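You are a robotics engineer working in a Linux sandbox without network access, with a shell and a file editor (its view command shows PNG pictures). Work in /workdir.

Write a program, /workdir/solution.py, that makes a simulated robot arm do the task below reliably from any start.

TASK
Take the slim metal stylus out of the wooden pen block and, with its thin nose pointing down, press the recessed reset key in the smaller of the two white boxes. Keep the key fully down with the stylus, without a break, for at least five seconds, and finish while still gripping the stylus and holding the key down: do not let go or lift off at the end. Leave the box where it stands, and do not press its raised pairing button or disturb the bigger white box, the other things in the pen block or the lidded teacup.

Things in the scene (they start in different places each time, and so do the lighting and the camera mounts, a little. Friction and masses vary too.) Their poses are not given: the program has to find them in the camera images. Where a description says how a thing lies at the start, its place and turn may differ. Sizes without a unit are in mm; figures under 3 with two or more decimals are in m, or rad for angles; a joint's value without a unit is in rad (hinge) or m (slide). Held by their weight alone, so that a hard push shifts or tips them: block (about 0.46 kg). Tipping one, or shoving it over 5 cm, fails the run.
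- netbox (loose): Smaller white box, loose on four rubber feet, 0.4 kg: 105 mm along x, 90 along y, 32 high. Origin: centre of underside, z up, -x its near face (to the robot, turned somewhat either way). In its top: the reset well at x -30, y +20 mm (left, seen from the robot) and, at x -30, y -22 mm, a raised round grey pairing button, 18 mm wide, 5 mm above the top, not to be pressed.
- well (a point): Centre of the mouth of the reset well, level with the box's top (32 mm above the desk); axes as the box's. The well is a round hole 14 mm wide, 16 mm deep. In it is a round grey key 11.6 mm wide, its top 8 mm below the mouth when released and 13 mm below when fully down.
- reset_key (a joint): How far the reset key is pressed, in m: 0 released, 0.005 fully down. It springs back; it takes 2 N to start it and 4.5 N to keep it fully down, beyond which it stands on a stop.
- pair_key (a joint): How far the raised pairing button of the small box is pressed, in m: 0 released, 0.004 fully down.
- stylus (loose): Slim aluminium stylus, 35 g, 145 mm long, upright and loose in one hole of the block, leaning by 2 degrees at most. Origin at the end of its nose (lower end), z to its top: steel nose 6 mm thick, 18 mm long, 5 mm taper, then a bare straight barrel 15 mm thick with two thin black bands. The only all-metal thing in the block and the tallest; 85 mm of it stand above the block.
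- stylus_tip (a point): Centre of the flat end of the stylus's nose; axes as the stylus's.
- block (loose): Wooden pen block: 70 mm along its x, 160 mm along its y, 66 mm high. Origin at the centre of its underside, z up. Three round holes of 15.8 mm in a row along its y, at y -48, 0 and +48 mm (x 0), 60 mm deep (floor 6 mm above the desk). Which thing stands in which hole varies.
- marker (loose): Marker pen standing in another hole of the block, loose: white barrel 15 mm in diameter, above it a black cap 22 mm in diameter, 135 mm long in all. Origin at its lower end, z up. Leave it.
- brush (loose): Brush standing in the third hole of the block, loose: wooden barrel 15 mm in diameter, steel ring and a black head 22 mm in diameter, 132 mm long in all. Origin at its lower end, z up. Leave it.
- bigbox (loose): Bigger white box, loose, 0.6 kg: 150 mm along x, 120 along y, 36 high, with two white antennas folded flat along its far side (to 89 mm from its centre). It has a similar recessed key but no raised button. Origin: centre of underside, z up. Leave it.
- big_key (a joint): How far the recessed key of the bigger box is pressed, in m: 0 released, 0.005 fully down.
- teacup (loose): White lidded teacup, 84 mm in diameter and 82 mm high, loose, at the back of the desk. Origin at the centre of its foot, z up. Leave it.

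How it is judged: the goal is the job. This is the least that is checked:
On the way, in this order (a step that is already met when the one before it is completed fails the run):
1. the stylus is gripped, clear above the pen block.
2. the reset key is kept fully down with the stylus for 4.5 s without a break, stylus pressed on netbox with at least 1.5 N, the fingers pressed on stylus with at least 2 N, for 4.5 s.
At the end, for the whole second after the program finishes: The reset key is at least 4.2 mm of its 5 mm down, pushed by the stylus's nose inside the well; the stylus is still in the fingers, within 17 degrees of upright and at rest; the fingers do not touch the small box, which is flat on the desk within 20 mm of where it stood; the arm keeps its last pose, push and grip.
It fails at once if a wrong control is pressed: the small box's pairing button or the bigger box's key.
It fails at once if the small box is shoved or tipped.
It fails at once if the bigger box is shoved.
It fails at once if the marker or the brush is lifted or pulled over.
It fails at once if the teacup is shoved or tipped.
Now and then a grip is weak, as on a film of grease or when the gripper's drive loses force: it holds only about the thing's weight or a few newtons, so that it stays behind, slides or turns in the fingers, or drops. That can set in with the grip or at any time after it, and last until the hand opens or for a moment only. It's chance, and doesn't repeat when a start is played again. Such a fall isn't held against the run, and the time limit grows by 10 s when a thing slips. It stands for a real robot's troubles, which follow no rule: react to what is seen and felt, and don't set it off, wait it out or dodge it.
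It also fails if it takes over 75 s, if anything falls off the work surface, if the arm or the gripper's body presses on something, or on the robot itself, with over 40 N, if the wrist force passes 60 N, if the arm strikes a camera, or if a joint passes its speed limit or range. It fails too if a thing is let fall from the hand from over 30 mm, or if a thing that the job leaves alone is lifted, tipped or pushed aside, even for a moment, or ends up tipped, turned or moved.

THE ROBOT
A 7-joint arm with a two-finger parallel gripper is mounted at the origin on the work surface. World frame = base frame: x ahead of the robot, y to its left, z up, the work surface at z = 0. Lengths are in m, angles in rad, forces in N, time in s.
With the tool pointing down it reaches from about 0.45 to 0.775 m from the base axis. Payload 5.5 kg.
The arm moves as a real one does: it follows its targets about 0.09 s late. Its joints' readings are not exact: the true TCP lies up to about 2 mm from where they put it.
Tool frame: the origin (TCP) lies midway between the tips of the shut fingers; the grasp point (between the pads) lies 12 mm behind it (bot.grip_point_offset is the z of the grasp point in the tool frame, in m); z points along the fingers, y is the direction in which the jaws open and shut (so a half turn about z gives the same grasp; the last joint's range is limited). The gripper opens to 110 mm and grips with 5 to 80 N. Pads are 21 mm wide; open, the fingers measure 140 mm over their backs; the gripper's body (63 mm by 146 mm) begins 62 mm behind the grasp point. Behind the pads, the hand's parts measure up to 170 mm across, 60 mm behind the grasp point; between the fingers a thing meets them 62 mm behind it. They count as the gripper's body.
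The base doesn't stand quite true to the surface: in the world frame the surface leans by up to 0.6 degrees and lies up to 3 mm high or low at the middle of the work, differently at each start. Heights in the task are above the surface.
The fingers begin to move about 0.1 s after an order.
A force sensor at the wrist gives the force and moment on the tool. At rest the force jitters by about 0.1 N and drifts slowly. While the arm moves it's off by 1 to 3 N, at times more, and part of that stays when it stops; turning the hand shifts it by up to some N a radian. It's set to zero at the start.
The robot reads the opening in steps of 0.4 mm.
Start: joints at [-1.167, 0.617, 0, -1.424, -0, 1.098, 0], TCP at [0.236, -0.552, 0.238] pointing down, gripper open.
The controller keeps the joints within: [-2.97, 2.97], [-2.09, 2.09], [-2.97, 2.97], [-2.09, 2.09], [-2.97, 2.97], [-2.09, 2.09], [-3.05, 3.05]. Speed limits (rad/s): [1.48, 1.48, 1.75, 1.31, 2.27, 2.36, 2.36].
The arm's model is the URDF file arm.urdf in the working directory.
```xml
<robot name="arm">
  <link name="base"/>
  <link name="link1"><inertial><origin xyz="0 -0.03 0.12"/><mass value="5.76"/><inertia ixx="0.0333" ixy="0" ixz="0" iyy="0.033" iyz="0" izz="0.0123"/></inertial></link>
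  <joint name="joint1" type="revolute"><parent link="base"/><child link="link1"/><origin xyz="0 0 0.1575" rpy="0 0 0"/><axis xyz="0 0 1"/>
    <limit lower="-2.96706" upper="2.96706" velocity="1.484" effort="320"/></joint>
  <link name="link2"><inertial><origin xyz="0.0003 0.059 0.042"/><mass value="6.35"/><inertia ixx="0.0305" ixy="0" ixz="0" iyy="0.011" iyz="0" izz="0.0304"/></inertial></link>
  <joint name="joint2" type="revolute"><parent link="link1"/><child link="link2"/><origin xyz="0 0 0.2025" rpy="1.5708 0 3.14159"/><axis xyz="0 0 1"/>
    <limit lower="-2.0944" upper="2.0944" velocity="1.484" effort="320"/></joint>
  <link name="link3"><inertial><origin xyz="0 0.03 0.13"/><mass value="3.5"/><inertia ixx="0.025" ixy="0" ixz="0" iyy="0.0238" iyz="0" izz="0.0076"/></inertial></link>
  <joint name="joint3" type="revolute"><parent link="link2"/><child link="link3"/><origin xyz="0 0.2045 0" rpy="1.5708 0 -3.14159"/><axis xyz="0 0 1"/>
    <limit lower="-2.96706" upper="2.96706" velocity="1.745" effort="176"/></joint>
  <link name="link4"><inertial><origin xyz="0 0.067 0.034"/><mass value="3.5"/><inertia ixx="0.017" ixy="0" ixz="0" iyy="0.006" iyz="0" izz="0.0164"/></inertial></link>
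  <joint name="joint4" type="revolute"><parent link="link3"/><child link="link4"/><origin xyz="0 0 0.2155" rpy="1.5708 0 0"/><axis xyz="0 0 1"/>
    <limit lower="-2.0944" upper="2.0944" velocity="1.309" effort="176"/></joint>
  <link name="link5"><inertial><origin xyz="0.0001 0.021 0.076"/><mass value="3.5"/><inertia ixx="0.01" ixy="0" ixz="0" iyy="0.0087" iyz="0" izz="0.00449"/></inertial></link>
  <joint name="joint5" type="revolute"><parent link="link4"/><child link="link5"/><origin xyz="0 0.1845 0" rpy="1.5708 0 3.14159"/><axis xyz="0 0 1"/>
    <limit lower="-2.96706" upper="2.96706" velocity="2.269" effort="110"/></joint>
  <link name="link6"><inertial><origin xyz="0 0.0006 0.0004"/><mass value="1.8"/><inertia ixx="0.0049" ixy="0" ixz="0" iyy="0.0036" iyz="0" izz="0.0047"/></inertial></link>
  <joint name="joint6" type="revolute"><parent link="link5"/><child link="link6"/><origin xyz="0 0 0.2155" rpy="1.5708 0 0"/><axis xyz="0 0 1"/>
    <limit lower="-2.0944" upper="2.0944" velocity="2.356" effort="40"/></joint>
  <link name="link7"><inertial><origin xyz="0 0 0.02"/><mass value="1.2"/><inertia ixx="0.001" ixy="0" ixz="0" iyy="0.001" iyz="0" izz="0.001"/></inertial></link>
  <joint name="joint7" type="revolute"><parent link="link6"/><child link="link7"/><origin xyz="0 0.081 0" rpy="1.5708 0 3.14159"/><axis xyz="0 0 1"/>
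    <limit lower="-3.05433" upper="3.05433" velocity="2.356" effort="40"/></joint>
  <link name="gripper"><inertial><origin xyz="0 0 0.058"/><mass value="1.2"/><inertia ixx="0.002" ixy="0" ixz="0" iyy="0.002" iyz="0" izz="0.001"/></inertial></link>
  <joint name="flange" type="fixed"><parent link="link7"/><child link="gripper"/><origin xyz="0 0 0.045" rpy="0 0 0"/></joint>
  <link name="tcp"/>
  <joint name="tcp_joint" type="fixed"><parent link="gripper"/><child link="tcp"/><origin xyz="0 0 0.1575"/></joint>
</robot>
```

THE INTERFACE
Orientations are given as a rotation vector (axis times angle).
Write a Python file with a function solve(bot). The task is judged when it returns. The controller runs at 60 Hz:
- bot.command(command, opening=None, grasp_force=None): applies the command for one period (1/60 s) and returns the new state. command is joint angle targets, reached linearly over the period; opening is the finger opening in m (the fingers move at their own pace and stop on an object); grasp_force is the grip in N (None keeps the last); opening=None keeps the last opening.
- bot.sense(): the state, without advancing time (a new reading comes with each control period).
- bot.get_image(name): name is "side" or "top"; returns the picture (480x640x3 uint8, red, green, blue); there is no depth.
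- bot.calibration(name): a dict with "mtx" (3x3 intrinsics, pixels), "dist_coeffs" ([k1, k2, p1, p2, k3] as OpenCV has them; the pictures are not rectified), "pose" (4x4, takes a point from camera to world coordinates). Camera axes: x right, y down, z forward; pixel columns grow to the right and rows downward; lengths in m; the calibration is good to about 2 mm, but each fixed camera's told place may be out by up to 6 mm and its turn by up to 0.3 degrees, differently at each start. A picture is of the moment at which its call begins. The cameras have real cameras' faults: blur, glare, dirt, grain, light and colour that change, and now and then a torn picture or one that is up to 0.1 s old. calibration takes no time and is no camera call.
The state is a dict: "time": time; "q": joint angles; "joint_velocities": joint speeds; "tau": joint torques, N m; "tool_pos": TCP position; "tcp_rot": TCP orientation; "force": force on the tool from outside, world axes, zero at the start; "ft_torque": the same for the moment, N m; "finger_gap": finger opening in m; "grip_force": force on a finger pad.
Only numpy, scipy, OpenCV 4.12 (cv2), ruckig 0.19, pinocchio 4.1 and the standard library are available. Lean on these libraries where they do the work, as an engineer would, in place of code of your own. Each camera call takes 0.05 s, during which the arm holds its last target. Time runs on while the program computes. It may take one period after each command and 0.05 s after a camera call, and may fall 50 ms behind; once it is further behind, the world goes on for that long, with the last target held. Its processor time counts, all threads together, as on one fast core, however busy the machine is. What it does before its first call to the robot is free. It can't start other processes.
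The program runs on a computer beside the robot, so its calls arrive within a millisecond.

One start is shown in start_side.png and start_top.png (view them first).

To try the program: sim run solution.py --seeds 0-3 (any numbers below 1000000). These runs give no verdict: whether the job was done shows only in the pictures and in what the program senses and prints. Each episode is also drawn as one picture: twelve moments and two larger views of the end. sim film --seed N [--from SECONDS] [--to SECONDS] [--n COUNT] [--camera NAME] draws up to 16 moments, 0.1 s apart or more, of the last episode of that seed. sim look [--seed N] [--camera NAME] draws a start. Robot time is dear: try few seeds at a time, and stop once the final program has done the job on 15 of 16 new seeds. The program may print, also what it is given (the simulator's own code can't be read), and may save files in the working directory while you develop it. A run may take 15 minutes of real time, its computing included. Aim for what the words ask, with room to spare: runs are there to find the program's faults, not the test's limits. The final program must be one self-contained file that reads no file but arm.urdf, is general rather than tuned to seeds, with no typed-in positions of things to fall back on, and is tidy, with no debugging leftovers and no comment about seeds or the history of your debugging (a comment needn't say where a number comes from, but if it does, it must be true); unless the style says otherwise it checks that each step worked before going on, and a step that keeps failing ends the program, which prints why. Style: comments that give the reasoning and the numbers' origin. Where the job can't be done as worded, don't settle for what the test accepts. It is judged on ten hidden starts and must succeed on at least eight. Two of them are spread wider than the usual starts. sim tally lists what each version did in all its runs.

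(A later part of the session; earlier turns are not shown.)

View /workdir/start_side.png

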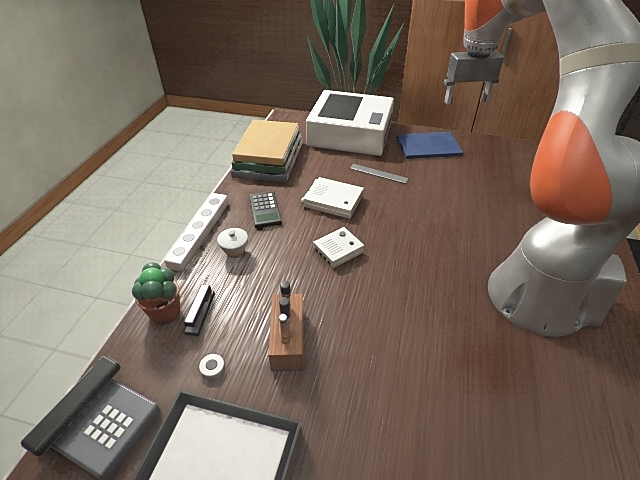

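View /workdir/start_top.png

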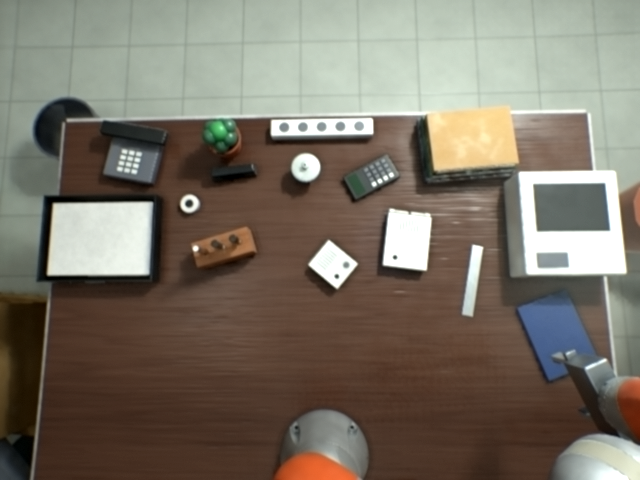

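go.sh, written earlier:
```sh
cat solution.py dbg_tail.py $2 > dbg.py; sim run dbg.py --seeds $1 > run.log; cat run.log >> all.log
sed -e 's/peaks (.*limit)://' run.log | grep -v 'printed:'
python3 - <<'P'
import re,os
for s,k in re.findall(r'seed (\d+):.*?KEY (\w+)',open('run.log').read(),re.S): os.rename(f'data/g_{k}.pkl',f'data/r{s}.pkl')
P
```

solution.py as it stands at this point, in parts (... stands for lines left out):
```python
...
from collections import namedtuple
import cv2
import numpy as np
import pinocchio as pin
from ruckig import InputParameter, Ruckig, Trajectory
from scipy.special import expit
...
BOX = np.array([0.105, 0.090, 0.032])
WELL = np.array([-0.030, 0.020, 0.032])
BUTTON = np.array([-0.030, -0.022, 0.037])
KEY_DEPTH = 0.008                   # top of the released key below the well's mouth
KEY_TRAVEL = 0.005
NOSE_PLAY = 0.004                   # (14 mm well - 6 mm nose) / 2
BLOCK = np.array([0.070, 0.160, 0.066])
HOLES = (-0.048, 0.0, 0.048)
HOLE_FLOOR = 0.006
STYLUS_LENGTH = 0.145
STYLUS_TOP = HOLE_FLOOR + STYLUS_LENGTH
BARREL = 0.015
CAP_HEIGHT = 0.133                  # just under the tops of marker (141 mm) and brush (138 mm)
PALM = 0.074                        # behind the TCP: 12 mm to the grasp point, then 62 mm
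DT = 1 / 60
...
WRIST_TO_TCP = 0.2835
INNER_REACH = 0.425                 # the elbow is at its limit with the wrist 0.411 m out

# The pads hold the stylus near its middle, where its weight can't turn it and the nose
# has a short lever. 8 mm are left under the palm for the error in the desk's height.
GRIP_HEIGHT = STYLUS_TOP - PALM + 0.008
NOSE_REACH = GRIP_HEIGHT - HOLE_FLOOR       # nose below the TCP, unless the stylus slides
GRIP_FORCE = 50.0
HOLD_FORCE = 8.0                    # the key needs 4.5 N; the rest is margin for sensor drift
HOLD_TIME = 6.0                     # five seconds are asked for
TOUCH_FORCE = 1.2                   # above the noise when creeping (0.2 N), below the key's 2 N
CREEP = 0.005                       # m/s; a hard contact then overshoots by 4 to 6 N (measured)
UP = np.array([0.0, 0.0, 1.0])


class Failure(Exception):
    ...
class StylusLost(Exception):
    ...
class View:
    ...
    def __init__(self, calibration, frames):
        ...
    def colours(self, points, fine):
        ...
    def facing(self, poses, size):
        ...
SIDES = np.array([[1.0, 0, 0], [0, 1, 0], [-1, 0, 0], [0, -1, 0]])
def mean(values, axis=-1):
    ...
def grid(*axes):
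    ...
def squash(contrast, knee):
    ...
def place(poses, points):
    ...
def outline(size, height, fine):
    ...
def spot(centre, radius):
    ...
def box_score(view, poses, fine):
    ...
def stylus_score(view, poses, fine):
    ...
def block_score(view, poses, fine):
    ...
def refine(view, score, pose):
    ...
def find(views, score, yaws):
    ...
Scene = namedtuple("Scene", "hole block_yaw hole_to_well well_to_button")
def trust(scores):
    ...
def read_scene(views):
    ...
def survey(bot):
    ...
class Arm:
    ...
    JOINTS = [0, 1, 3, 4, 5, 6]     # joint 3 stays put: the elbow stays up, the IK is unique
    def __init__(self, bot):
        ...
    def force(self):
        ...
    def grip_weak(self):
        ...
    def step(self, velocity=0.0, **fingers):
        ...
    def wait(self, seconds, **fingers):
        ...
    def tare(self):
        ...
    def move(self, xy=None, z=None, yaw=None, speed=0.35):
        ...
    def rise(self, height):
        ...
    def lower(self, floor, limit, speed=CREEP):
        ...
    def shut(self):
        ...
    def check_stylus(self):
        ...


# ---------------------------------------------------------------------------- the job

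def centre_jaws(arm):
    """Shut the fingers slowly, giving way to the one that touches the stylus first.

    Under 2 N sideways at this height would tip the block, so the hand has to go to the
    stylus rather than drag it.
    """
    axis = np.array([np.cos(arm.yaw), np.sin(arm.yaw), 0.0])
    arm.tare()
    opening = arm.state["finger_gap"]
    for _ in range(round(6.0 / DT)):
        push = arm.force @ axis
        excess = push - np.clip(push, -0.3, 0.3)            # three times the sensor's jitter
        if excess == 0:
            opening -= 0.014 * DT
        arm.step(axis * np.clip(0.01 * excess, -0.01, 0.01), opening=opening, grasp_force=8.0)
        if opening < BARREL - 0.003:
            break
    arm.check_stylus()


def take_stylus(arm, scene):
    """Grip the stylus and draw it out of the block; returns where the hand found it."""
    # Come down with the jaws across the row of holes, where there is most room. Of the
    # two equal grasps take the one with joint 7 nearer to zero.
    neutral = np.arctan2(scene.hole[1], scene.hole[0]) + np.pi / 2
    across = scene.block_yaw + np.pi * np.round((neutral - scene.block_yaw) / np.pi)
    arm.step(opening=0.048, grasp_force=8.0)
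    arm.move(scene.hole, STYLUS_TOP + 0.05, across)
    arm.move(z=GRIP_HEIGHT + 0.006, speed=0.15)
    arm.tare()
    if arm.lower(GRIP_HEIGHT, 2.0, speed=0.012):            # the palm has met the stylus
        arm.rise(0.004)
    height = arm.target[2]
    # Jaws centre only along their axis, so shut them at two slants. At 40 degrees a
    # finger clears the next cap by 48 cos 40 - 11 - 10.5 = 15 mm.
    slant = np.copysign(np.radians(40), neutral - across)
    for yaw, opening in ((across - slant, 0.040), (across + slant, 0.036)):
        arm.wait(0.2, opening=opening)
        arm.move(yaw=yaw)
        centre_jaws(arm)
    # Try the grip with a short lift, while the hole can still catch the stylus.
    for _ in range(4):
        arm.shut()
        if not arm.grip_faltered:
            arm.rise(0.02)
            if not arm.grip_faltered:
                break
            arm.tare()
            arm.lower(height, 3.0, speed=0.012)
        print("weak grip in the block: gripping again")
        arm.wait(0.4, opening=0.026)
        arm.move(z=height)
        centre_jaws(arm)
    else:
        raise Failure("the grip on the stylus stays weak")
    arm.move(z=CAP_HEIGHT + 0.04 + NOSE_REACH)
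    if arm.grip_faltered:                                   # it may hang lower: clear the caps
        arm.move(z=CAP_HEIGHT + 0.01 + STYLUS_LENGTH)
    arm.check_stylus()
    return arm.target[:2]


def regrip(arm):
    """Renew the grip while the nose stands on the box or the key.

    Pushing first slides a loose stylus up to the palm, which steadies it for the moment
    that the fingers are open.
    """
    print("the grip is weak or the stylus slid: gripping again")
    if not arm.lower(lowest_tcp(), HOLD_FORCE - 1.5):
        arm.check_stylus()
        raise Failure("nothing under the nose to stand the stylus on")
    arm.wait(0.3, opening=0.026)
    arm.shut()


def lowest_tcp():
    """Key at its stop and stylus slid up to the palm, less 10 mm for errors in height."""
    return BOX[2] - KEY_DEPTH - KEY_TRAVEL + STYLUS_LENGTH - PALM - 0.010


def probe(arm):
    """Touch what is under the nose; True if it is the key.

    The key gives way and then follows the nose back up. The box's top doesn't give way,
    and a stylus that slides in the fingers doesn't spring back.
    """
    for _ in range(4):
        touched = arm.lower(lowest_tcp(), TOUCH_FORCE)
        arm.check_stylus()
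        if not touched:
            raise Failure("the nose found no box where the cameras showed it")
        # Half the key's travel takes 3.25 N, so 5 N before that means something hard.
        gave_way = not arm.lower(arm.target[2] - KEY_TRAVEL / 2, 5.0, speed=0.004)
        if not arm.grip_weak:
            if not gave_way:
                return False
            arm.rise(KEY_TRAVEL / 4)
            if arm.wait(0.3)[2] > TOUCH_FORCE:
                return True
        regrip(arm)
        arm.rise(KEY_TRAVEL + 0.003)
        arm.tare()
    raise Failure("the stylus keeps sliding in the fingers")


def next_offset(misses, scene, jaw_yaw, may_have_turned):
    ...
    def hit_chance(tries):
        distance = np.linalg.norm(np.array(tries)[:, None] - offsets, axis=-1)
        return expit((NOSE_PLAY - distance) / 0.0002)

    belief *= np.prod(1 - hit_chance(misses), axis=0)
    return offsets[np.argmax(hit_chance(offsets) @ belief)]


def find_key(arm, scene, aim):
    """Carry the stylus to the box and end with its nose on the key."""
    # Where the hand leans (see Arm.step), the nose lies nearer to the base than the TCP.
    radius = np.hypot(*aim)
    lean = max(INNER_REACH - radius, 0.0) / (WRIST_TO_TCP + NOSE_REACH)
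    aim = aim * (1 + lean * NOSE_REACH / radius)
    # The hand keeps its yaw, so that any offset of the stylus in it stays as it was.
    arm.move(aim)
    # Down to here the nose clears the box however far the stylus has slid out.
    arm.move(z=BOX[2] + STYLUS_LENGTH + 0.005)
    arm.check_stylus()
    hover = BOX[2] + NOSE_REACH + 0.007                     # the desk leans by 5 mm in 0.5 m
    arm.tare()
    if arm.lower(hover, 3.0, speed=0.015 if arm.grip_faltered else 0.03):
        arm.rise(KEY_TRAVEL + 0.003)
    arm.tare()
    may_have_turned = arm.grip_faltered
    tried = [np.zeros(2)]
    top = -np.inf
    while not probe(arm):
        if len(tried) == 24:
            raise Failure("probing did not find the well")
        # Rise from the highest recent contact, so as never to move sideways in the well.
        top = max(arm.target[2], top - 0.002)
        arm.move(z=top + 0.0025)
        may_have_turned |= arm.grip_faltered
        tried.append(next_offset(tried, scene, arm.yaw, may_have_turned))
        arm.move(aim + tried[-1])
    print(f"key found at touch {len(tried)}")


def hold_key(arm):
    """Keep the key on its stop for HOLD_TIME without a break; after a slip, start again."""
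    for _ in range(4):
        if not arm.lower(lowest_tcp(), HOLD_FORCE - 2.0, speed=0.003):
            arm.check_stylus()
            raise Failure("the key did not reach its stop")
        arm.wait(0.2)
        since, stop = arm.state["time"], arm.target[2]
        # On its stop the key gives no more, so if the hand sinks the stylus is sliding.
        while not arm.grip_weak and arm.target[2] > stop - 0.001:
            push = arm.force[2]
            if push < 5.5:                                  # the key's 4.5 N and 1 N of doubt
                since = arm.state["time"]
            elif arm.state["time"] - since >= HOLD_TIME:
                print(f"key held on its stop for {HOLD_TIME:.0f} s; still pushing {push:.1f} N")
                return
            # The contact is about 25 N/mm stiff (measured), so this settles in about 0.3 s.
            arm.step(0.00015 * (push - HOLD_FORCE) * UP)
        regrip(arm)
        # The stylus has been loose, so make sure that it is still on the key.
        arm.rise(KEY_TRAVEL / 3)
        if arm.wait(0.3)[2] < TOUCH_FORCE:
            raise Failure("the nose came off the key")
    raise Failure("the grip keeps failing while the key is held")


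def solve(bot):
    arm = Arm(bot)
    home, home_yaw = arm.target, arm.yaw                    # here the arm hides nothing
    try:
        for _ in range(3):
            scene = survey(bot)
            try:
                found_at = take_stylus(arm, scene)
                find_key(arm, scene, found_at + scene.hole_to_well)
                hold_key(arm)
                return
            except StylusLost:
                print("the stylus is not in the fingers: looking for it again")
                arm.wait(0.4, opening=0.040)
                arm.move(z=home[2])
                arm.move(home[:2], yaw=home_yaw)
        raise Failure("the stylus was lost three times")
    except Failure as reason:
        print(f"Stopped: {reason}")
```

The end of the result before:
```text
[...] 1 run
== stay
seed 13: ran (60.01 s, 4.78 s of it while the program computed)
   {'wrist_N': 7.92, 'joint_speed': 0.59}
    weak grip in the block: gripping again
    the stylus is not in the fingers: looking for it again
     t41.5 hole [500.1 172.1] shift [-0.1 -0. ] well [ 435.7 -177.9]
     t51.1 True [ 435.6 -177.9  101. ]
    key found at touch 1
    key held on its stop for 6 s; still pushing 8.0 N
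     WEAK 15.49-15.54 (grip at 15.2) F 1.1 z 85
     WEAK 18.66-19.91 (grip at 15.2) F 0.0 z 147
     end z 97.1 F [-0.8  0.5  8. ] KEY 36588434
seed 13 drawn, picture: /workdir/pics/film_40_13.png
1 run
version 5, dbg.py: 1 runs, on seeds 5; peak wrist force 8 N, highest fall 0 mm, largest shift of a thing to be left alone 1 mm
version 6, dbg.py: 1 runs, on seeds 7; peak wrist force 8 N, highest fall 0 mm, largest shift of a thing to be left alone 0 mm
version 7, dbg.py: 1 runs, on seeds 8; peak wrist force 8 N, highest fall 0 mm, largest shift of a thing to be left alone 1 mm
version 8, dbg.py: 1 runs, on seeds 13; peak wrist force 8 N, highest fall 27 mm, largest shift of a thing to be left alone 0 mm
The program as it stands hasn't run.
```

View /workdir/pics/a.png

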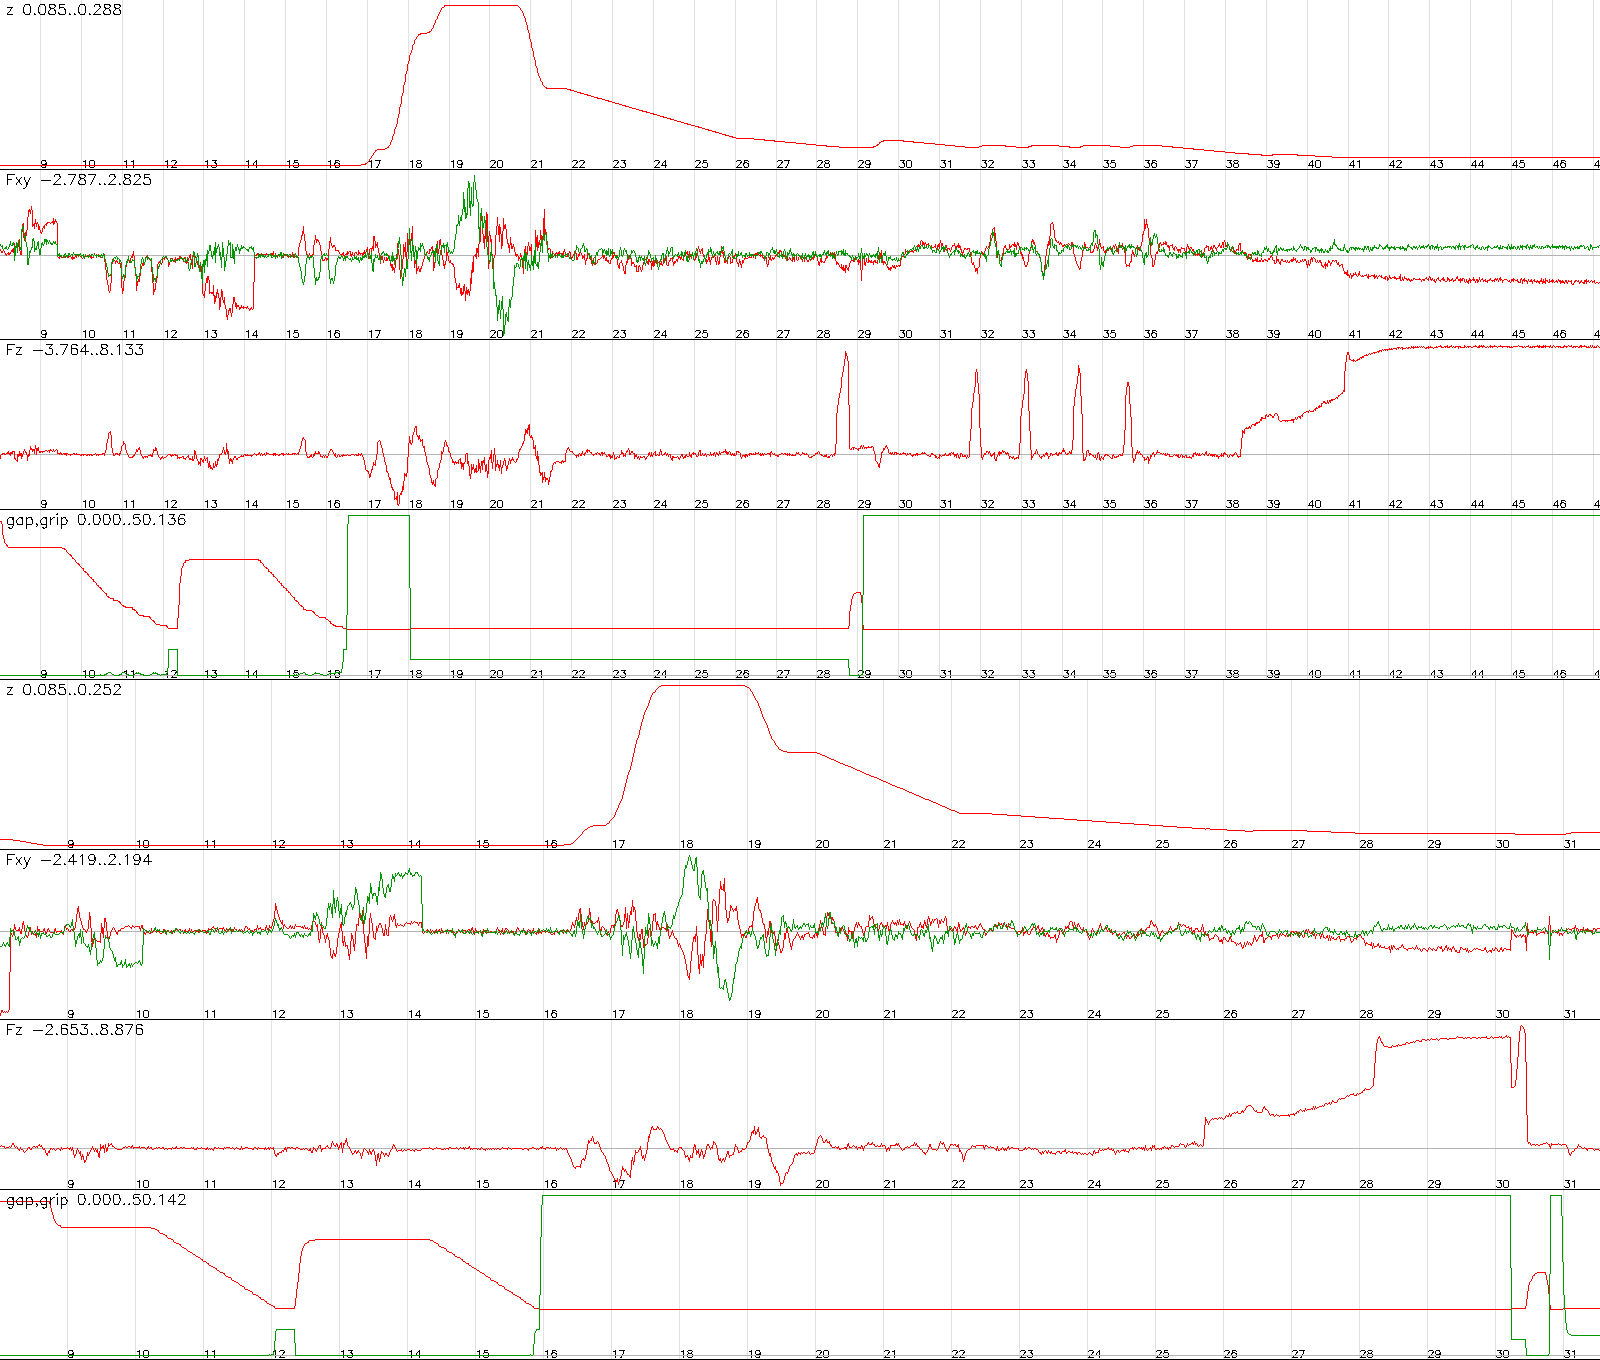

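```bash
cd /workdir; python3 - <<'E'
t=open('solution.py').read()
def rep(a,b):
    global t
    assert t.count(a)==1,a
    t=t.replace(a,b)
a=t.index('def regrip');b=t.index('def probe')
t=t[:a]+'''def regrip(arm):
    """Renew the grip while the nose stands on the box or the key, then lift it clear.

    Pushing first slides a loose stylus up to the palm, which steadies it for the moment
    that the fingers are open.
    """
    print("the grip is weak or the stylus slid: settling it in the hand again")
    if not arm.lower(LOWEST_TCP, HOLD_FORCE - 1.5):
        arm.check_stylus()
        raise Failure("nothing under the nose to stand the stylus on")
    # If the force is back already, the palm may not have been reached: don't let go then.
    if arm.grip_weak or not arm.grip_faltered:
        arm.wait(0.3, opening=0.026)
    arm.shut()
    arm.rise(KEY_TRAVEL + 0.002)
    arm.tare()


'''+t[b:]
t=t.replace('lowest_tcp()','LOWEST_TCP')
rep('''GRIP_FORCE = 50.0
''','''# Key on its stop and stylus slid up to the palm, less 10 mm for errors in height.
LOWEST_TCP = BOX[2] - KEY_DEPTH - KEY_TRAVEL + STYLUS_LENGTH - PALM - 0.010
GRIP_FORCE = 50.0                   # carries the push even at a friction coefficient of 0.1
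''')
rep('''        regrip(arm)
        arm.rise(KEY_TRAVEL + 0.003)
        arm.tare()
''','''        regrip(arm)
''')
rep('''def find_key(arm, scene, aim):
    """Carry the stylus to the box and end with its nose on the key."""''','''def carry_to_box(arm, aim):
    """Bring the nose to just above where the well is expected."""''')
rep('''    arm.tare()
    may_have_turned = arm.grip_faltered
''','''    arm.tare()


def find_key(arm, scene):
    """Probe here, and then round about, until the nose is on the key."""
    aim = arm.target[:2]
    may_have_turned = arm.grip_faltered
''')
a=t.index('def hold_key');b=t.index('def solve')
t=t[:a]+'''def hold_key(arm):
    """Keep the key on its stop for HOLD_TIME without a break; False if the grip gives way."""
    if not arm.lower(arm.target[2] - KEY_TRAVEL - 0.001, HOLD_FORCE - 2.0, speed=0.003):
        return False
    arm.wait(0.2)
    since, stop = arm.state["time"], arm.target[2]
    # On its stop the key gives no more, so if the hand sinks the stylus is sliding.
    while not arm.grip_weak and arm.target[2] > stop - 0.001:
        push = arm.force[2]
        if push < 5.5:                                      # the key's 4.5 N and 1 N of doubt
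            since = arm.state["time"]
        elif arm.state["time"] - since >= HOLD_TIME:
            print(f"key held on its stop for {HOLD_TIME:.0f} s; still pushing {push:.1f} N")
            return True
        # The contact is about 25 N/mm stiff (measured): a time constant near 0.3 s.
        arm.step(0.00015 * (push - HOLD_FORCE) * UP)
    return False


def press_key(arm, scene):
    """Find the key and hold it down; after a slip the whole hold starts again."""
    for _ in range(4):
        find_key(arm, scene)
        if hold_key(arm):
            return
        regrip(arm)
    raise Failure("the grip keeps failing while the key is held")


'''+t[b:]
rep('''                find_key(arm, scene, found_at + scene.hole_to_well)
                hold_key(arm)
                return
''','''                carry_to_box(arm, found_at + scene.hole_to_well)
                press_key(arm, scene)
                return                                      # the arm keeps its push and grip
''')
rep("Under 2 N sideways","About 2 N sideways")
open('solution.py','w').write(t)
E
(cat inj.py; echo "MODE='hold'") > inj2.py; bash go.sh 7 inj2.py; bash go.sh 100-105
```

```text
seed 7: ran (43.77 s, 3.23 s of it while the program computed)
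   {'wrist_N': 8.1, 'joint_speed': 0.59}
     t18.4 hole [443.4 187.8] shift [0.3 0.2] well [497.7  56.8]
     t27.4 True [498.   57.  100.6]
    key found at touch 1
    the grip is weak or the stylus slid: settling it in the hand again
     t34.9 True [498.   57.   94.9]
    key found at touch 1
    key held on its stop for 6 s; still pushing 8.0 N
     WEAK 30.78-30.88 (grip at 16.5) F 5.0 z 97
     end z 90.9 F [-0.8  0.   8. ] KEY c86f08c6
seed 7 drawn, picture: /workdir/pics/film_41_7.png
1 run
seed 100: ran (36.75 s, 2.98 s of it while the program computed)
   {'wrist_N': 7.86, 'joint_speed': 0.59}
     t18.9 hole [571.  202.8] shift [2.6 1.8] well [465.9 -20.5]
     t27.9 True [468.5 -18.8 102.5]
    key found at touch 1
    key held on its stop for 6 s; still pushing 8.1 N
     end z 98.5 F [-0.6  0.4  8.1] KEY 35f90378
seed 101: ran (37.13 s, 2.16 s of it while the program computed)
   {'wrist_N': 8.0, 'joint_speed': 0.59}
     t17.9 hole [645.8 308.7] shift [1.6 1.6] well [ 515.3 -332.1]
     t28.2 True [ 516.9 -330.5  102.9]
    key found at touch 1
    key held on its stop for 6 s; still pushing 7.9 N
     end z 98.7 F [-1.   0.7  7.9] KEY ff1a9199
seed 102: ran (37.1 s, 2.3 s of it while the program computed)
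   {'wrist_N': 7.81, 'joint_speed': 0.59}
     t18.2 hole [409.5 297.9] shift [-1.5 -0.3] well [492.  -71.6]
     t28.2 True [490.5 -71.9  99.5]
    key found at touch 1
    key held on its stop for 6 s; still pushing 8.1 N
     end z 95.5 F [-0.8  0.4  8.1] KEY b2cc0054
seed 103: ran (37.78 s, 2.55 s of it while the program computed)
   {'wrist_N': 7.8, 'joint_speed': 0.59}
     t19.2 hole [522.  204.2] shift [ 3. -4.] well [ 408.7 -127.1]
     t28.9 True [ 411.7 -131.1  100.9]
    key found at touch 1
    key held on its stop for 6 s; still pushing 8.0 N
     end z 96.9 F [-0.7  0.   8. ] KEY f75f0465
seed 104: ran (38.38 s, 3.53 s of it while the program computed)
   {'wrist_N': 7.84, 'joint_speed': 0.59}
     t19.5 hole [446.8 121.9] shift [5.6 0.8] well [ 501.3 -274.1]
     t29.5 True [ 506.9 -273.3   99.1]
    key found at touch 1
    key held on its stop for 6 s; still pushing 8.1 N
     end z 95.1 F [-1.1  0.7  8.1] KEY 8d0d82f5
seed 105: ran (38.28 s, 2.28 s of it while the program computed)
   {'wrist_N': 7.92, 'joint_speed': 0.59}
    weak grip in the block: gripping again
     t20.1 hole [546.1 220.6] shift [-2.6 -2.1] well [419.9 -69. ]
     t29.4 True [417.7 -71.2 102.5]
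    key found at touch 1
    key held on its stop for 6 s; still pushing 8.1 N
     WEAK 16.27-16.32 (grip at 16.0) F 0.7 z 85
     end z 98.6 F [-0.4  0.2  8.1] KEY 947da793
seed 100 drawn, picture: /workdir/pics/film_47_100.png
seed 101 drawn, picture: /workdir/pics/film_47_101.png
seed 102 drawn, picture: /workdir/pics/film_47_102.png
seed 103 drawn, picture: /workdir/pics/film_47_103.png
seed 104 drawn, picture: /workdir/pics/film_47_104.png
seed 105 drawn, picture: /workdir/pics/film_47_105.png
6 run
```

```bash
cd /workdir; sim run solution.py --seeds 106-110 | sed -e 's/peaks (.*limit)://' | grep -v printed:; sim run solution.py --seeds 111-115 | sed -e 's/peaks (.*limit)://' | grep -v printed:; sim tally | tail -5
```

```bash
cd /workdir; sed -n '20,58p;255,600p' solution.py
```

```text
seed 106: ran (36.19 s, 2.59 s of it while the program computed)
   {'wrist_N': 7.38, 'joint_speed': 0.59}
    key found at touch 1
    key held on its stop for 6 s; still pushing 8.0 N
seed 107: ran (35.94 s, 2.24 s of it while the program computed)
   {'wrist_N': 7.71, 'joint_speed': 0.59}
    key found at touch 1
    key held on its stop for 6 s; still pushing 8.0 N
seed 108: ran (35.93 s, 2.52 s of it while the program computed)
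   {'wrist_N': 7.54, 'joint_speed': 0.7}
    key found at touch 1
    key held on its stop for 6 s; still pushing 8.0 N
seed 109: ran (36.55 s, 2.67 s of it while the program computed)
   {'wrist_N': 7.46, 'joint_speed': 0.59}
    key found at touch 1
    key held on its stop for 6 s; still pushing 8.0 N
seed 110: ran (37.02 s, 2.23 s of it while the program computed)
   {'wrist_N': 7.89, 'joint_speed': 0.59}
    key found at touch 1
    key held on its stop for 6 s; still pushing 8.0 N
seed 106 drawn, picture: /workdir/pics/film_52_106.png
seed 107 drawn, picture: /workdir/pics/film_52_107.png
seed 108 drawn, picture: /workdir/pics/film_52_108.png
seed 109 drawn, picture: /workdir/pics/film_52_109.png
seed 110 drawn, picture: /workdir/pics/film_52_110.png
5 run
seed 111: ran (38.28 s, 2.92 s of it while the program computed)
   {'wrist_N': 7.36, 'joint_speed': 0.59}
    key found at touch 1
    key held on its stop for 6 s; still pushing 8.0 N
seed 112: ran (35.22 s, 2.2 s of it while the program computed)
   {'wrist_N': 7.59, 'joint_speed': 0.59}
    key found at touch 1
    key held on its stop for 6 s; still pushing 8.0 N
seed 113: ran (36.03 s, 2.09 s of it while the program computed)
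   {'wrist_N': 7.85, 'joint_speed': 0.64}
    key found at touch 1
    key held on its stop for 6 s; still pushing 8.0 N
seed 114: ran (38.32 s, 2.5 s of it while the program computed)
   {'wrist_N': 7.74, 'joint_speed': 0.59}
    weak grip in the block: gripping again
    key found at touch 1
    key held on its stop for 6 s; still pushing 8.0 N
seed 115: ran (35.76 s, 2.66 s of it while the program computed)
   {'wrist_N': 7.79, 'joint_speed': 0.59}
    key found at touch 1
    key held on its stop for 6 s; still pushing 8.0 N
seed 111 drawn, picture: /workdir/pics/film_57_111.png
seed 112 drawn, picture: /workdir/pics/film_57_112.png
seed 113 drawn, picture: /workdir/pics/film_57_113.png
seed 114 drawn, picture: /workdir/pics/film_57_114.png
seed 115 drawn, picture: /workdir/pics/film_57_115.png
5 run
version 7, dbg.py: 1 runs, on seeds 8; peak wrist force 8 N, highest fall 0 mm, largest shift of a thing to be left alone 1 mm
version 8, dbg.py: 1 runs, on seeds 13; peak wrist force 8 N, highest fall 27 mm, largest shift of a thing to be left alone 0 mm
version 9, dbg.py: 1 runs, on seeds 7; peak wrist force 8 N, highest fall 0 mm, largest shift of a thing to be left alone 0 mm
version 10, dbg.py: 6 runs, on seeds 100-105; peak wrist force 8 N, highest fall 0 mm, largest shift of a thing to be left alone 1 mm
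version 11, solution.py as it stands: 10 runs, on seeds 106-115; peak wrist force 8 N, highest fall 0 mm, largest shift of a thing to be left alone 2 mm
```

```text
# Sizes from the task description.
BOX = np.array([0.105, 0.090, 0.032])
WELL = np.array([-0.030, 0.020, 0.032])
BUTTON = np.array([-0.030, -0.022, 0.037])
KEY_DEPTH = 0.008                   # top of the released key below the well's mouth
KEY_TRAVEL = 0.005
NOSE_PLAY = 0.004                   # (14 mm well - 6 mm nose) / 2
BLOCK = np.array([0.070, 0.160, 0.066])
HOLES = (-0.048, 0.0, 0.048)
HOLE_FLOOR = 0.006
STYLUS_LENGTH = 0.145
STYLUS_TOP = HOLE_FLOOR + STYLUS_LENGTH
BARREL = 0.015
CAP_HEIGHT = 0.133                  # just under the tops of marker (141 mm) and brush (138 mm)
PALM = 0.074                        # behind the TCP: 12 mm to the grasp point, then 62 mm
DT = 1 / 60

# From arm.urdf.
WRIST_TO_TCP = 0.2835
INNER_REACH = 0.425                 # the elbow is at its limit with the wrist 0.411 m out

# The pads hold the stylus near its middle, where its weight can't turn it and the nose
# has a short lever. 8 mm are left under the palm for the error in the desk's height.
GRIP_HEIGHT = STYLUS_TOP - PALM + 0.008
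NOSE_REACH = GRIP_HEIGHT - HOLE_FLOOR       # nose below the TCP, unless the stylus slides
# Key on its stop and stylus slid up to the palm, less 10 mm for errors in height.
LOWEST_TCP = BOX[2] - KEY_DEPTH - KEY_TRAVEL + STYLUS_LENGTH - PALM - 0.010
GRIP_FORCE = 50.0                   # carries the push even at a friction coefficient of 0.1
HOLD_FORCE = 8.0                    # the key needs 4.5 N; the rest is margin for sensor drift
HOLD_TIME = 6.0                     # five seconds are asked for
TOUCH_FORCE = 1.2                   # above the noise when creeping (0.2 N), below the key's 2 N
CREEP = 0.005                       # m/s; a hard contact then overshoots by 4 to 6 N (measured)
UP = np.array([0.0, 0.0, 1.0])


class Failure(Exception):
    """The job can't go on; the message says why."""



    def __init__(self, bot):
        self.model = pin.buildModelFromUrdf("arm.urdf")
        self.data = self.model.createData()
        self.frame = self.model.getFrameId("tcp")
        self.bot = bot
        self.state = bot.sense()
        self.q = np.array(self.state["q"], float)
        self.target = np.array(self.state["tool_pos"], float)
        jaws = pin.exp3(np.array(self.state["tcp_rot"], float))[:, 1]
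        self.yaw = np.arctan2(jaws[1], jaws[0])
        self.force_zero = np.zeros(3)
        self.grip_faltered = False  # has the grip been weak since the fingers last shut?

    @property
    def force(self):
        return self.state["force"] - self.force_zero

    @property
    def grip_weak(self):
        """A sound grip reads within 1 N of the order (measured)."""
        return self.state["grip_force"] < 0.85 * GRIP_FORCE

    def step(self, velocity=0.0, **fingers):
        """One control period, with the target moving at the given velocity."""
        self.target = self.target + velocity * DT
        cos, sin = np.cos(self.yaw), np.sin(self.yaw)
        rotation = np.array([[-sin, cos, 0], [cos, sin, 0], [0, 0, -1]])
        # Close to the base, lean the hand by a few degrees to keep the wrist far enough out.
        radius = np.hypot(*self.target[:2])
        lean = max(INNER_REACH - radius, 0.0) / WRIST_TO_TCP
        rotation = pin.exp3(lean * np.cross(UP, self.target) / radius) @ rotation
        for _ in range(2):          # Newton steps; the last solution is only one period away
            jacobian = pin.computeFrameJacobian(self.model, self.data, self.q, self.frame,
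                                                pin.LOCAL_WORLD_ALIGNED)
            tcp = pin.updateFramePlacement(self.model, self.data, self.frame)
            error = np.r_[self.target - tcp.translation, pin.log3(rotation @ tcp.rotation.T)]
            self.q[self.JOINTS] += np.linalg.solve(jacobian[:, self.JOINTS], error)
        if np.any(np.abs(self.q) > self.model.upperPositionLimit - 0.01):
            raise Failure("the target is out of the arm's reach")
        self.state = self.bot.command(self.q.copy(), **fingers)
        self.grip_faltered |= self.grip_weak

    def wait(self, seconds, **fingers):
        """Stand still; returns the mean force of the last 0.1 s."""
        forces = []
        for _ in range(round(seconds / DT)):
            self.step(**fingers)
            forces.append(self.force)
        return np.mean(forces[-6:], axis=0)

    def tare(self):
        """Settle and zero the force, which every larger move shifts. Touch nothing."""
        self.force_zero = self.force_zero + self.wait(0.35)

    def move(self, xy=None, z=None, yaw=None, speed=0.35):
        """Jerk-limited move. It swings round the base, which a straight line passes too near."""
        x, y = self.target[:2] if xy is None else xy
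        start = np.array([np.hypot(*self.target[:2]), np.arctan2(self.target[1], self.target[0]),
                          self.target[2], self.yaw])
        way = np.array([np.hypot(x, y), np.arctan2(y, x), start[2] if z is None else z,
                        start[3] if yaw is None else yaw]) - start
        # The path runs from 0 to 1; each limit is a pair, for its length and for its turn.
        extent = np.maximum([np.linalg.norm(way[:3] * [1, start[0], 1]), abs(way[3])], 1e-4)
        limits, path = InputParameter(1), Trajectory(1)
        limits.current_position, limits.target_position = [0.0], [1.0]
        limits.max_velocity = [min([speed, 1.4] / extent)]
        limits.max_acceleration = [min([0.8, 5.0] / extent)]
        limits.max_jerk = [min([5.0, 40.0] / extent)]
        Ruckig(1).calculate(limits, path)
        time, pace = 0.0, 1.0
        while time < path.duration:
            time = min(time + pace * DT, path.duration)
            radius, bearing, height, self.yaw = start + way * path.at_time(time)[0][0]
            self.target = np.array([radius * np.cos(bearing), radius * np.sin(bearing), height])
            before = self.q.copy()
            self.step()
            # Near full stretch the elbow races: keep every joint to 75 % of its speed limit.
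            load = np.max(np.abs(self.q - before) / DT / self.model.velocityLimit)
            pace = min(1.0, pace * 0.75 / max(load, 0.7))

    def rise(self, height):
        self.move(z=self.target[2] + height)

    def lower(self, floor, limit, speed=CREEP):
        """Go down until the push passes the limit (True) or the floor is reached (False)."""
        while self.force[2] < limit:
            if self.target[2] <= floor:
                return False
            self.step(-speed * UP)
        # The arm is 0.09 s behind its target; take most of that lead back.
        self.target = self.target + 0.05 * speed * UP
        return True

    def shut(self):
        """Grip with full force and check that the stylus is between the fingers."""
        self.wait(0.35, opening=0.0, grasp_force=GRIP_FORCE)
        self.grip_faltered = self.grip_weak
        self.check_stylus()

    def check_stylus(self):
        if abs(self.state["finger_gap"] - BARREL) > 0.003:
            raise StylusLost


# ---------------------------------------------------------------------------- the job

def centre_jaws(arm):
    """Shut the fingers slowly, giving way to the one that touches the stylus first.

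    About 2 N sideways at this height would tip the block, so the hand has to go to the
    stylus rather than drag it.
    """
    axis = np.array([np.cos(arm.yaw), np.sin(arm.yaw), 0.0])
    arm.tare()
    opening = arm.state["finger_gap"]
    for _ in range(round(6.0 / DT)):
        push = arm.force @ axis
        excess = push - np.clip(push, -0.3, 0.3)            # three times the sensor's jitter
        if excess == 0:
            opening -= 0.014 * DT
        arm.step(axis * np.clip(0.01 * excess, -0.01, 0.01), opening=opening, grasp_force=8.0)
        if opening < BARREL - 0.003:
            break
    arm.check_stylus()


def take_stylus(arm, scene):
    """Grip the stylus and draw it out of the block; returns where the hand found it."""
    # Come down with the jaws across the row of holes, where there is most room. Of the
    # two equal grasps take the one with joint 7 nearer to zero.
    neutral = np.arctan2(scene.hole[1], scene.hole[0]) + np.pi / 2
    across = scene.block_yaw + np.pi * np.round((neutral - scene.block_yaw) / np.pi)
    arm.step(opening=0.048, grasp_force=8.0)
    arm.move(scene.hole, STYLUS_TOP + 0.05, across)
    arm.move(z=GRIP_HEIGHT + 0.006, speed=0.15)
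    arm.tare()
    if arm.lower(GRIP_HEIGHT, 2.0, speed=0.012):            # the palm has met the stylus
        arm.rise(0.004)
    height = arm.target[2]
    # Jaws centre only along their axis, so shut them at two slants. At 40 degrees a
    # finger clears the next cap by 48 cos 40 - 11 - 10.5 = 15 mm.
    slant = np.copysign(np.radians(40), neutral - across)
    for yaw, opening in ((across - slant, 0.040), (across + slant, 0.036)):
        arm.wait(0.2, opening=opening)
        arm.move(yaw=yaw)
        centre_jaws(arm)
    # Try the grip with a short lift, while the hole can still catch the stylus.
    for _ in range(4):
        arm.shut()
        if not arm.grip_faltered:
            arm.rise(0.02)
            if not arm.grip_faltered:
                break
            arm.tare()
            arm.lower(height, 3.0, speed=0.012)
        print("weak grip in the block: gripping again")
        arm.wait(0.4, opening=0.026)
        arm.move(z=height)
        centre_jaws(arm)
    else:
        raise Failure("the grip on the stylus stays weak")
    arm.move(z=CAP_HEIGHT + 0.04 + NOSE_REACH)
    if arm.grip_faltered:                                   # it may hang lower: clear the caps
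        arm.move(z=CAP_HEIGHT + 0.01 + STYLUS_LENGTH)
    arm.check_stylus()
    return arm.target[:2]


def regrip(arm):
    """Renew the grip while the nose stands on the box or the key, then lift it clear.

    Pushing first slides a loose stylus up to the palm, which steadies it for the moment
    that the fingers are open.
    """
    print("the grip is weak or the stylus slid: settling it in the hand again")
    if not arm.lower(LOWEST_TCP, HOLD_FORCE - 1.5):
        arm.check_stylus()
        raise Failure("nothing under the nose to stand the stylus on")
    # If the force is back already, the palm may not have been reached: don't let go then.
    if arm.grip_weak or not arm.grip_faltered:
        arm.wait(0.3, opening=0.026)
    arm.shut()
    arm.rise(KEY_TRAVEL + 0.002)
    arm.tare()


def probe(arm):
    """Touch what is under the nose; True if it is the key.

    The key gives way and then follows the nose back up. The box's top doesn't give way,
    and a stylus that slides in the fingers doesn't spring back.
    """
    for _ in range(4):
        touched = arm.lower(LOWEST_TCP, TOUCH_FORCE)
        arm.check_stylus()
        if not touched:
            raise Failure("the nose found no box where the cameras showed it")
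        # Half the key's travel takes 3.25 N, so 5 N before that means something hard.
        gave_way = not arm.lower(arm.target[2] - KEY_TRAVEL / 2, 5.0, speed=0.004)
        if not arm.grip_weak:
            if not gave_way:
                return False
            arm.rise(KEY_TRAVEL / 4)
            if arm.wait(0.3)[2] > TOUCH_FORCE:
                return True
        regrip(arm)
    raise Failure("the stylus keeps sliding in the fingers")


def next_offset(misses, scene, jaw_yaw, may_have_turned):
    """The offset from the first aim that most likely hits the well, given those that missed."""
    offsets = grid(*[np.arange(-0.021, 0.0211, 0.0015)] * 2)
    offsets = offsets[np.hypot(*(offsets - scene.well_to_button).T) > 0.027]  # 15 mm to spare
    along_jaws = offsets @ [np.cos(jaw_yaw), np.sin(jaw_yaw)]
    along_pads = offsets @ [-np.sin(jaw_yaw), np.cos(jaw_yaw)]
    # A long-tailed error of a few mm, wider the way that a loosely held stylus can swing.
    spread = 0.007 if may_have_turned else 0.004
    belief = (1 + (along_jaws / 0.004) ** 2 + (along_pads / spread) ** 2) ** -2.0

    def hit_chance(tries):
        distance = np.linalg.norm(np.array(tries)[:, None] - offsets, axis=-1)
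        return expit((NOSE_PLAY - distance) / 0.0002)

    belief *= np.prod(1 - hit_chance(misses), axis=0)
    return offsets[np.argmax(hit_chance(offsets) @ belief)]


def carry_to_box(arm, aim):
    """Bring the nose to just above where the well is expected."""
    # Where the hand leans (see Arm.step), the nose lies nearer to the base than the TCP.
    radius = np.hypot(*aim)
    lean = max(INNER_REACH - radius, 0.0) / (WRIST_TO_TCP + NOSE_REACH)
    aim = aim * (1 + lean * NOSE_REACH / radius)
    # The hand keeps its yaw, so that any offset of the stylus in it stays as it was.
    arm.move(aim)
    # Down to here the nose clears the box however far the stylus has slid out.
    arm.move(z=BOX[2] + STYLUS_LENGTH + 0.005)
    arm.check_stylus()
    hover = BOX[2] + NOSE_REACH + 0.007                     # the desk leans by 5 mm in 0.5 m
    arm.tare()
    if arm.lower(hover, 3.0, speed=0.015 if arm.grip_faltered else 0.03):
        arm.rise(KEY_TRAVEL + 0.003)
    arm.tare()


def find_key(arm, scene):
    """Probe here, and then round about, until the nose is on the key."""
    aim = arm.target[:2]
    may_have_turned = arm.grip_faltered
    tried = [np.zeros(2)]
    top = -np.inf
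    while not probe(arm):
        if len(tried) == 24:
            raise Failure("probing did not find the well")
        # Rise from the highest recent contact, so as never to move sideways in the well.
        top = max(arm.target[2], top - 0.002)
        arm.move(z=top + 0.0025)
        may_have_turned |= arm.grip_faltered
        tried.append(next_offset(tried, scene, arm.yaw, may_have_turned))
        arm.move(aim + tried[-1])
    print(f"key found at touch {len(tried)}")


def hold_key(arm):
    """Keep the key on its stop for HOLD_TIME without a break; False if the grip gives way."""
    if not arm.lower(arm.target[2] - KEY_TRAVEL - 0.001, HOLD_FORCE - 2.0, speed=0.003):
        return False
    arm.wait(0.2)
    since, stop = arm.state["time"], arm.target[2]
    # On its stop the key gives no more, so if the hand sinks the stylus is sliding.
    while not arm.grip_weak and arm.target[2] > stop - 0.001:
        push = arm.force[2]
        if push < 5.5:                                      # the key's 4.5 N and 1 N of doubt
            since = arm.state["time"]
        elif arm.state["time"] - since >= HOLD_TIME:
            print(f"key held on its stop for {HOLD_TIME:.0f} s; still pushing {push:.1f} N")
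            return True
        # The contact is about 25 N/mm stiff (measured): a time constant near 0.3 s.
        arm.step(0.00015 * (push - HOLD_FORCE) * UP)
    return False


def press_key(arm, scene):
    """Find the key and hold it down; after a slip the whole hold starts again."""
    for _ in range(4):
        find_key(arm, scene)
        if hold_key(arm):
            return
        regrip(arm)
    raise Failure("the grip keeps failing while the key is held")


def solve(bot):
    arm = Arm(bot)
    home, home_yaw = arm.target, arm.yaw                    # here the arm hides nothing
    try:
        for _ in range(3):
            scene = survey(bot)
            try:
                found_at = take_stylus(arm, scene)
                carry_to_box(arm, found_at + scene.hole_to_well)
                press_key(arm, scene)
                return                                      # the arm keeps its push and grip
            except StylusLost:
                print("the stylus is not in the fingers: looking for it again")
                arm.wait(0.4, opening=0.040)
                arm.move(z=home[2])
                arm.move(home[:2], yaw=home_yaw)
        raise Failure("the stylus was lost three times")
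    except Failure as reason:
        print(f"Stopped: {reason}")
```

```bash
cd /workdir; python3 - <<'E'
import cv2,glob,numpy as np
T=[]
for s in range(100,116):
    im=cv2.imread(glob.glob(f'pics/film_*_{s}.png')[0])[790:1060,810:1080]
    im=cv2.resize(im,(400,400),interpolation=cv2.INTER_CUBIC);cv2.putText(im,str(s),(5,390),0,.7,(0,255,255),2);T.append(im)
cv2.imwrite('pics/ends.png',np.vstack([np.hstack(T[i:i+4]) for i in range(0,16,4)]))
E
```

View /workdir/pics/ends.png

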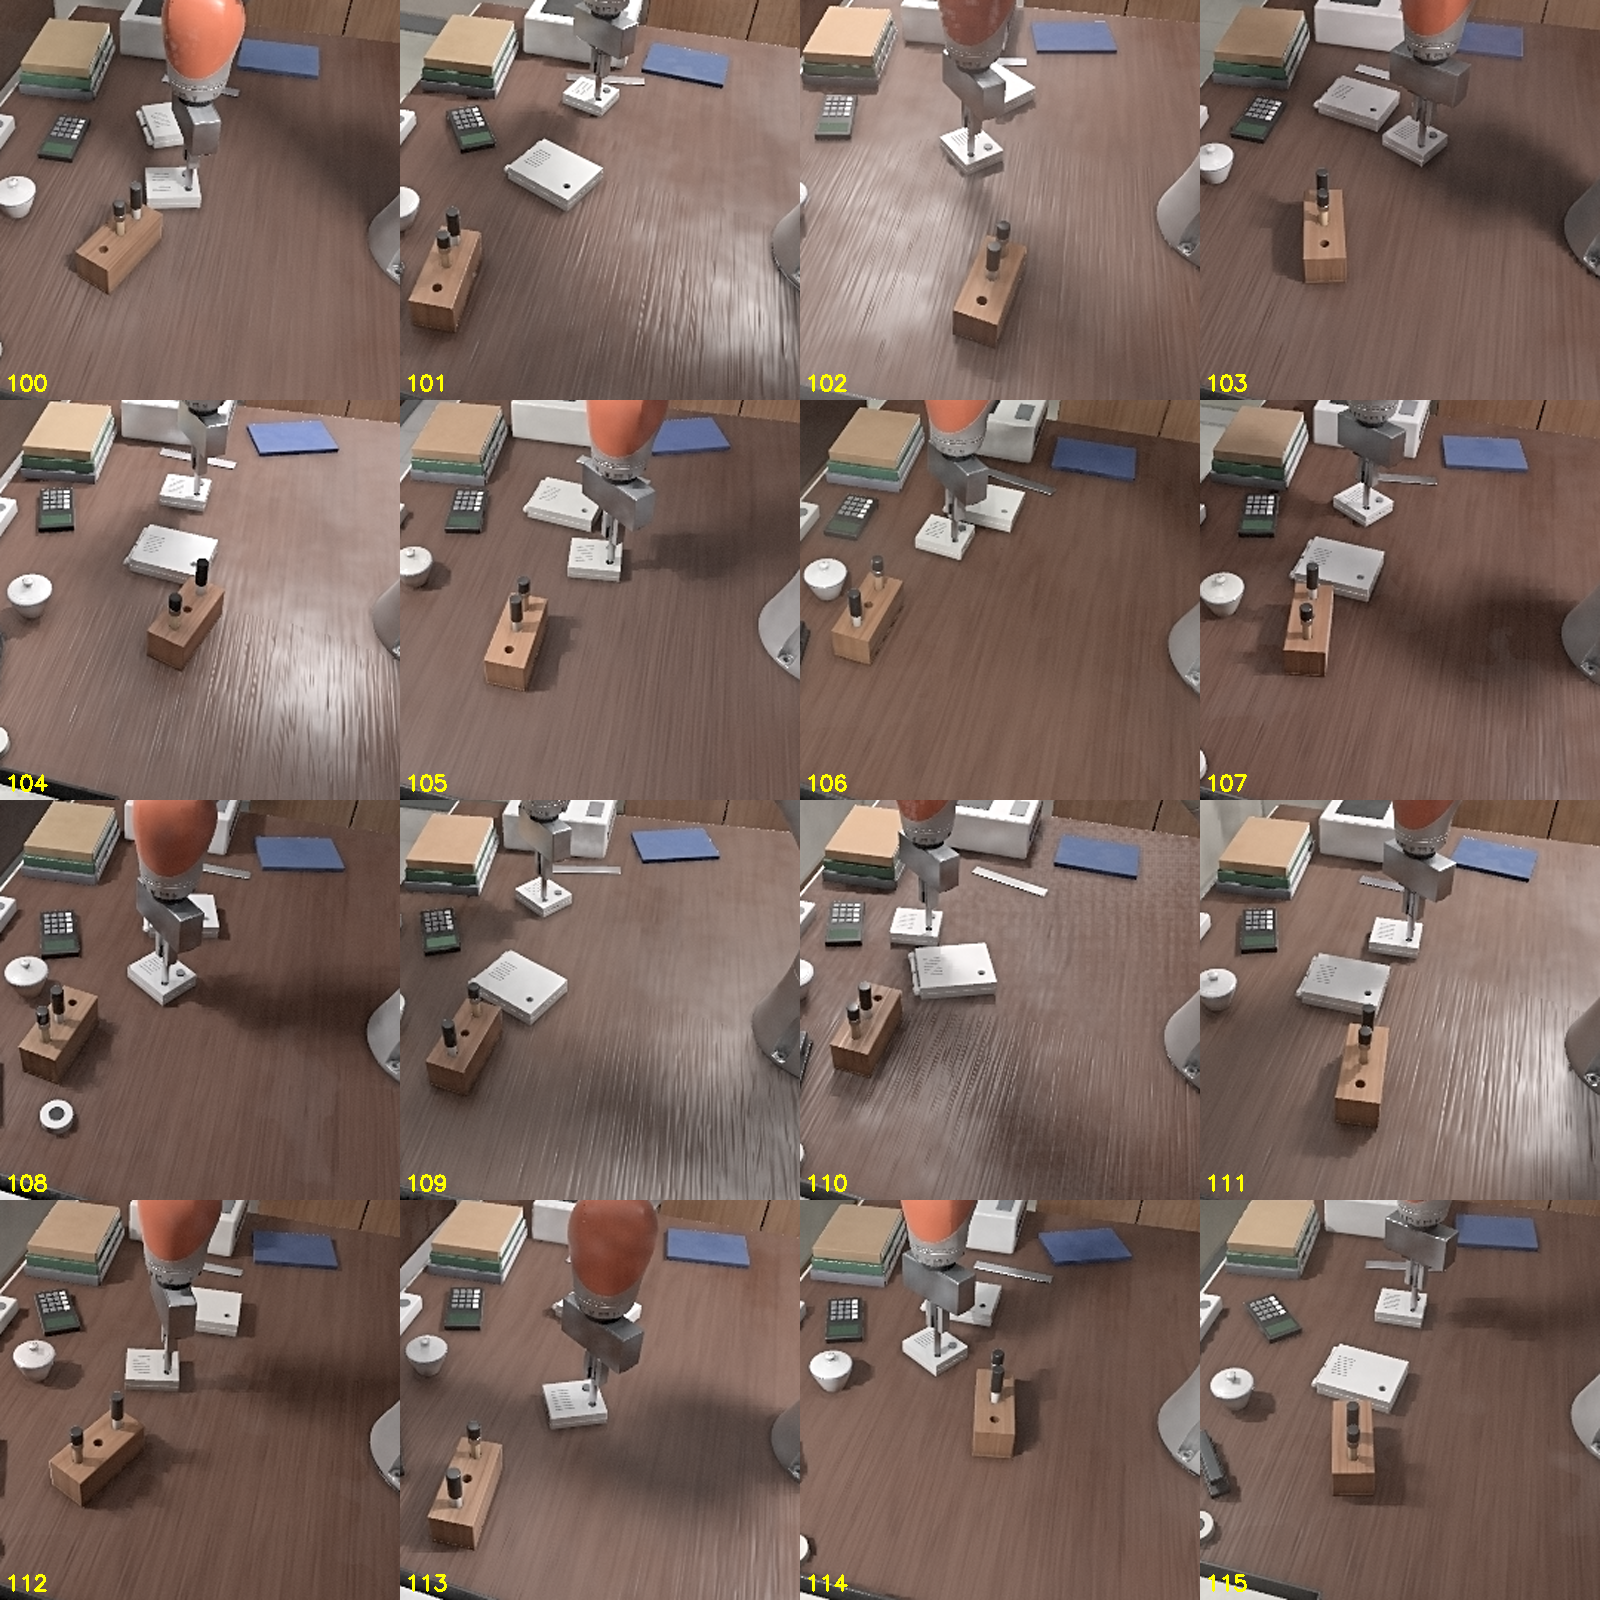

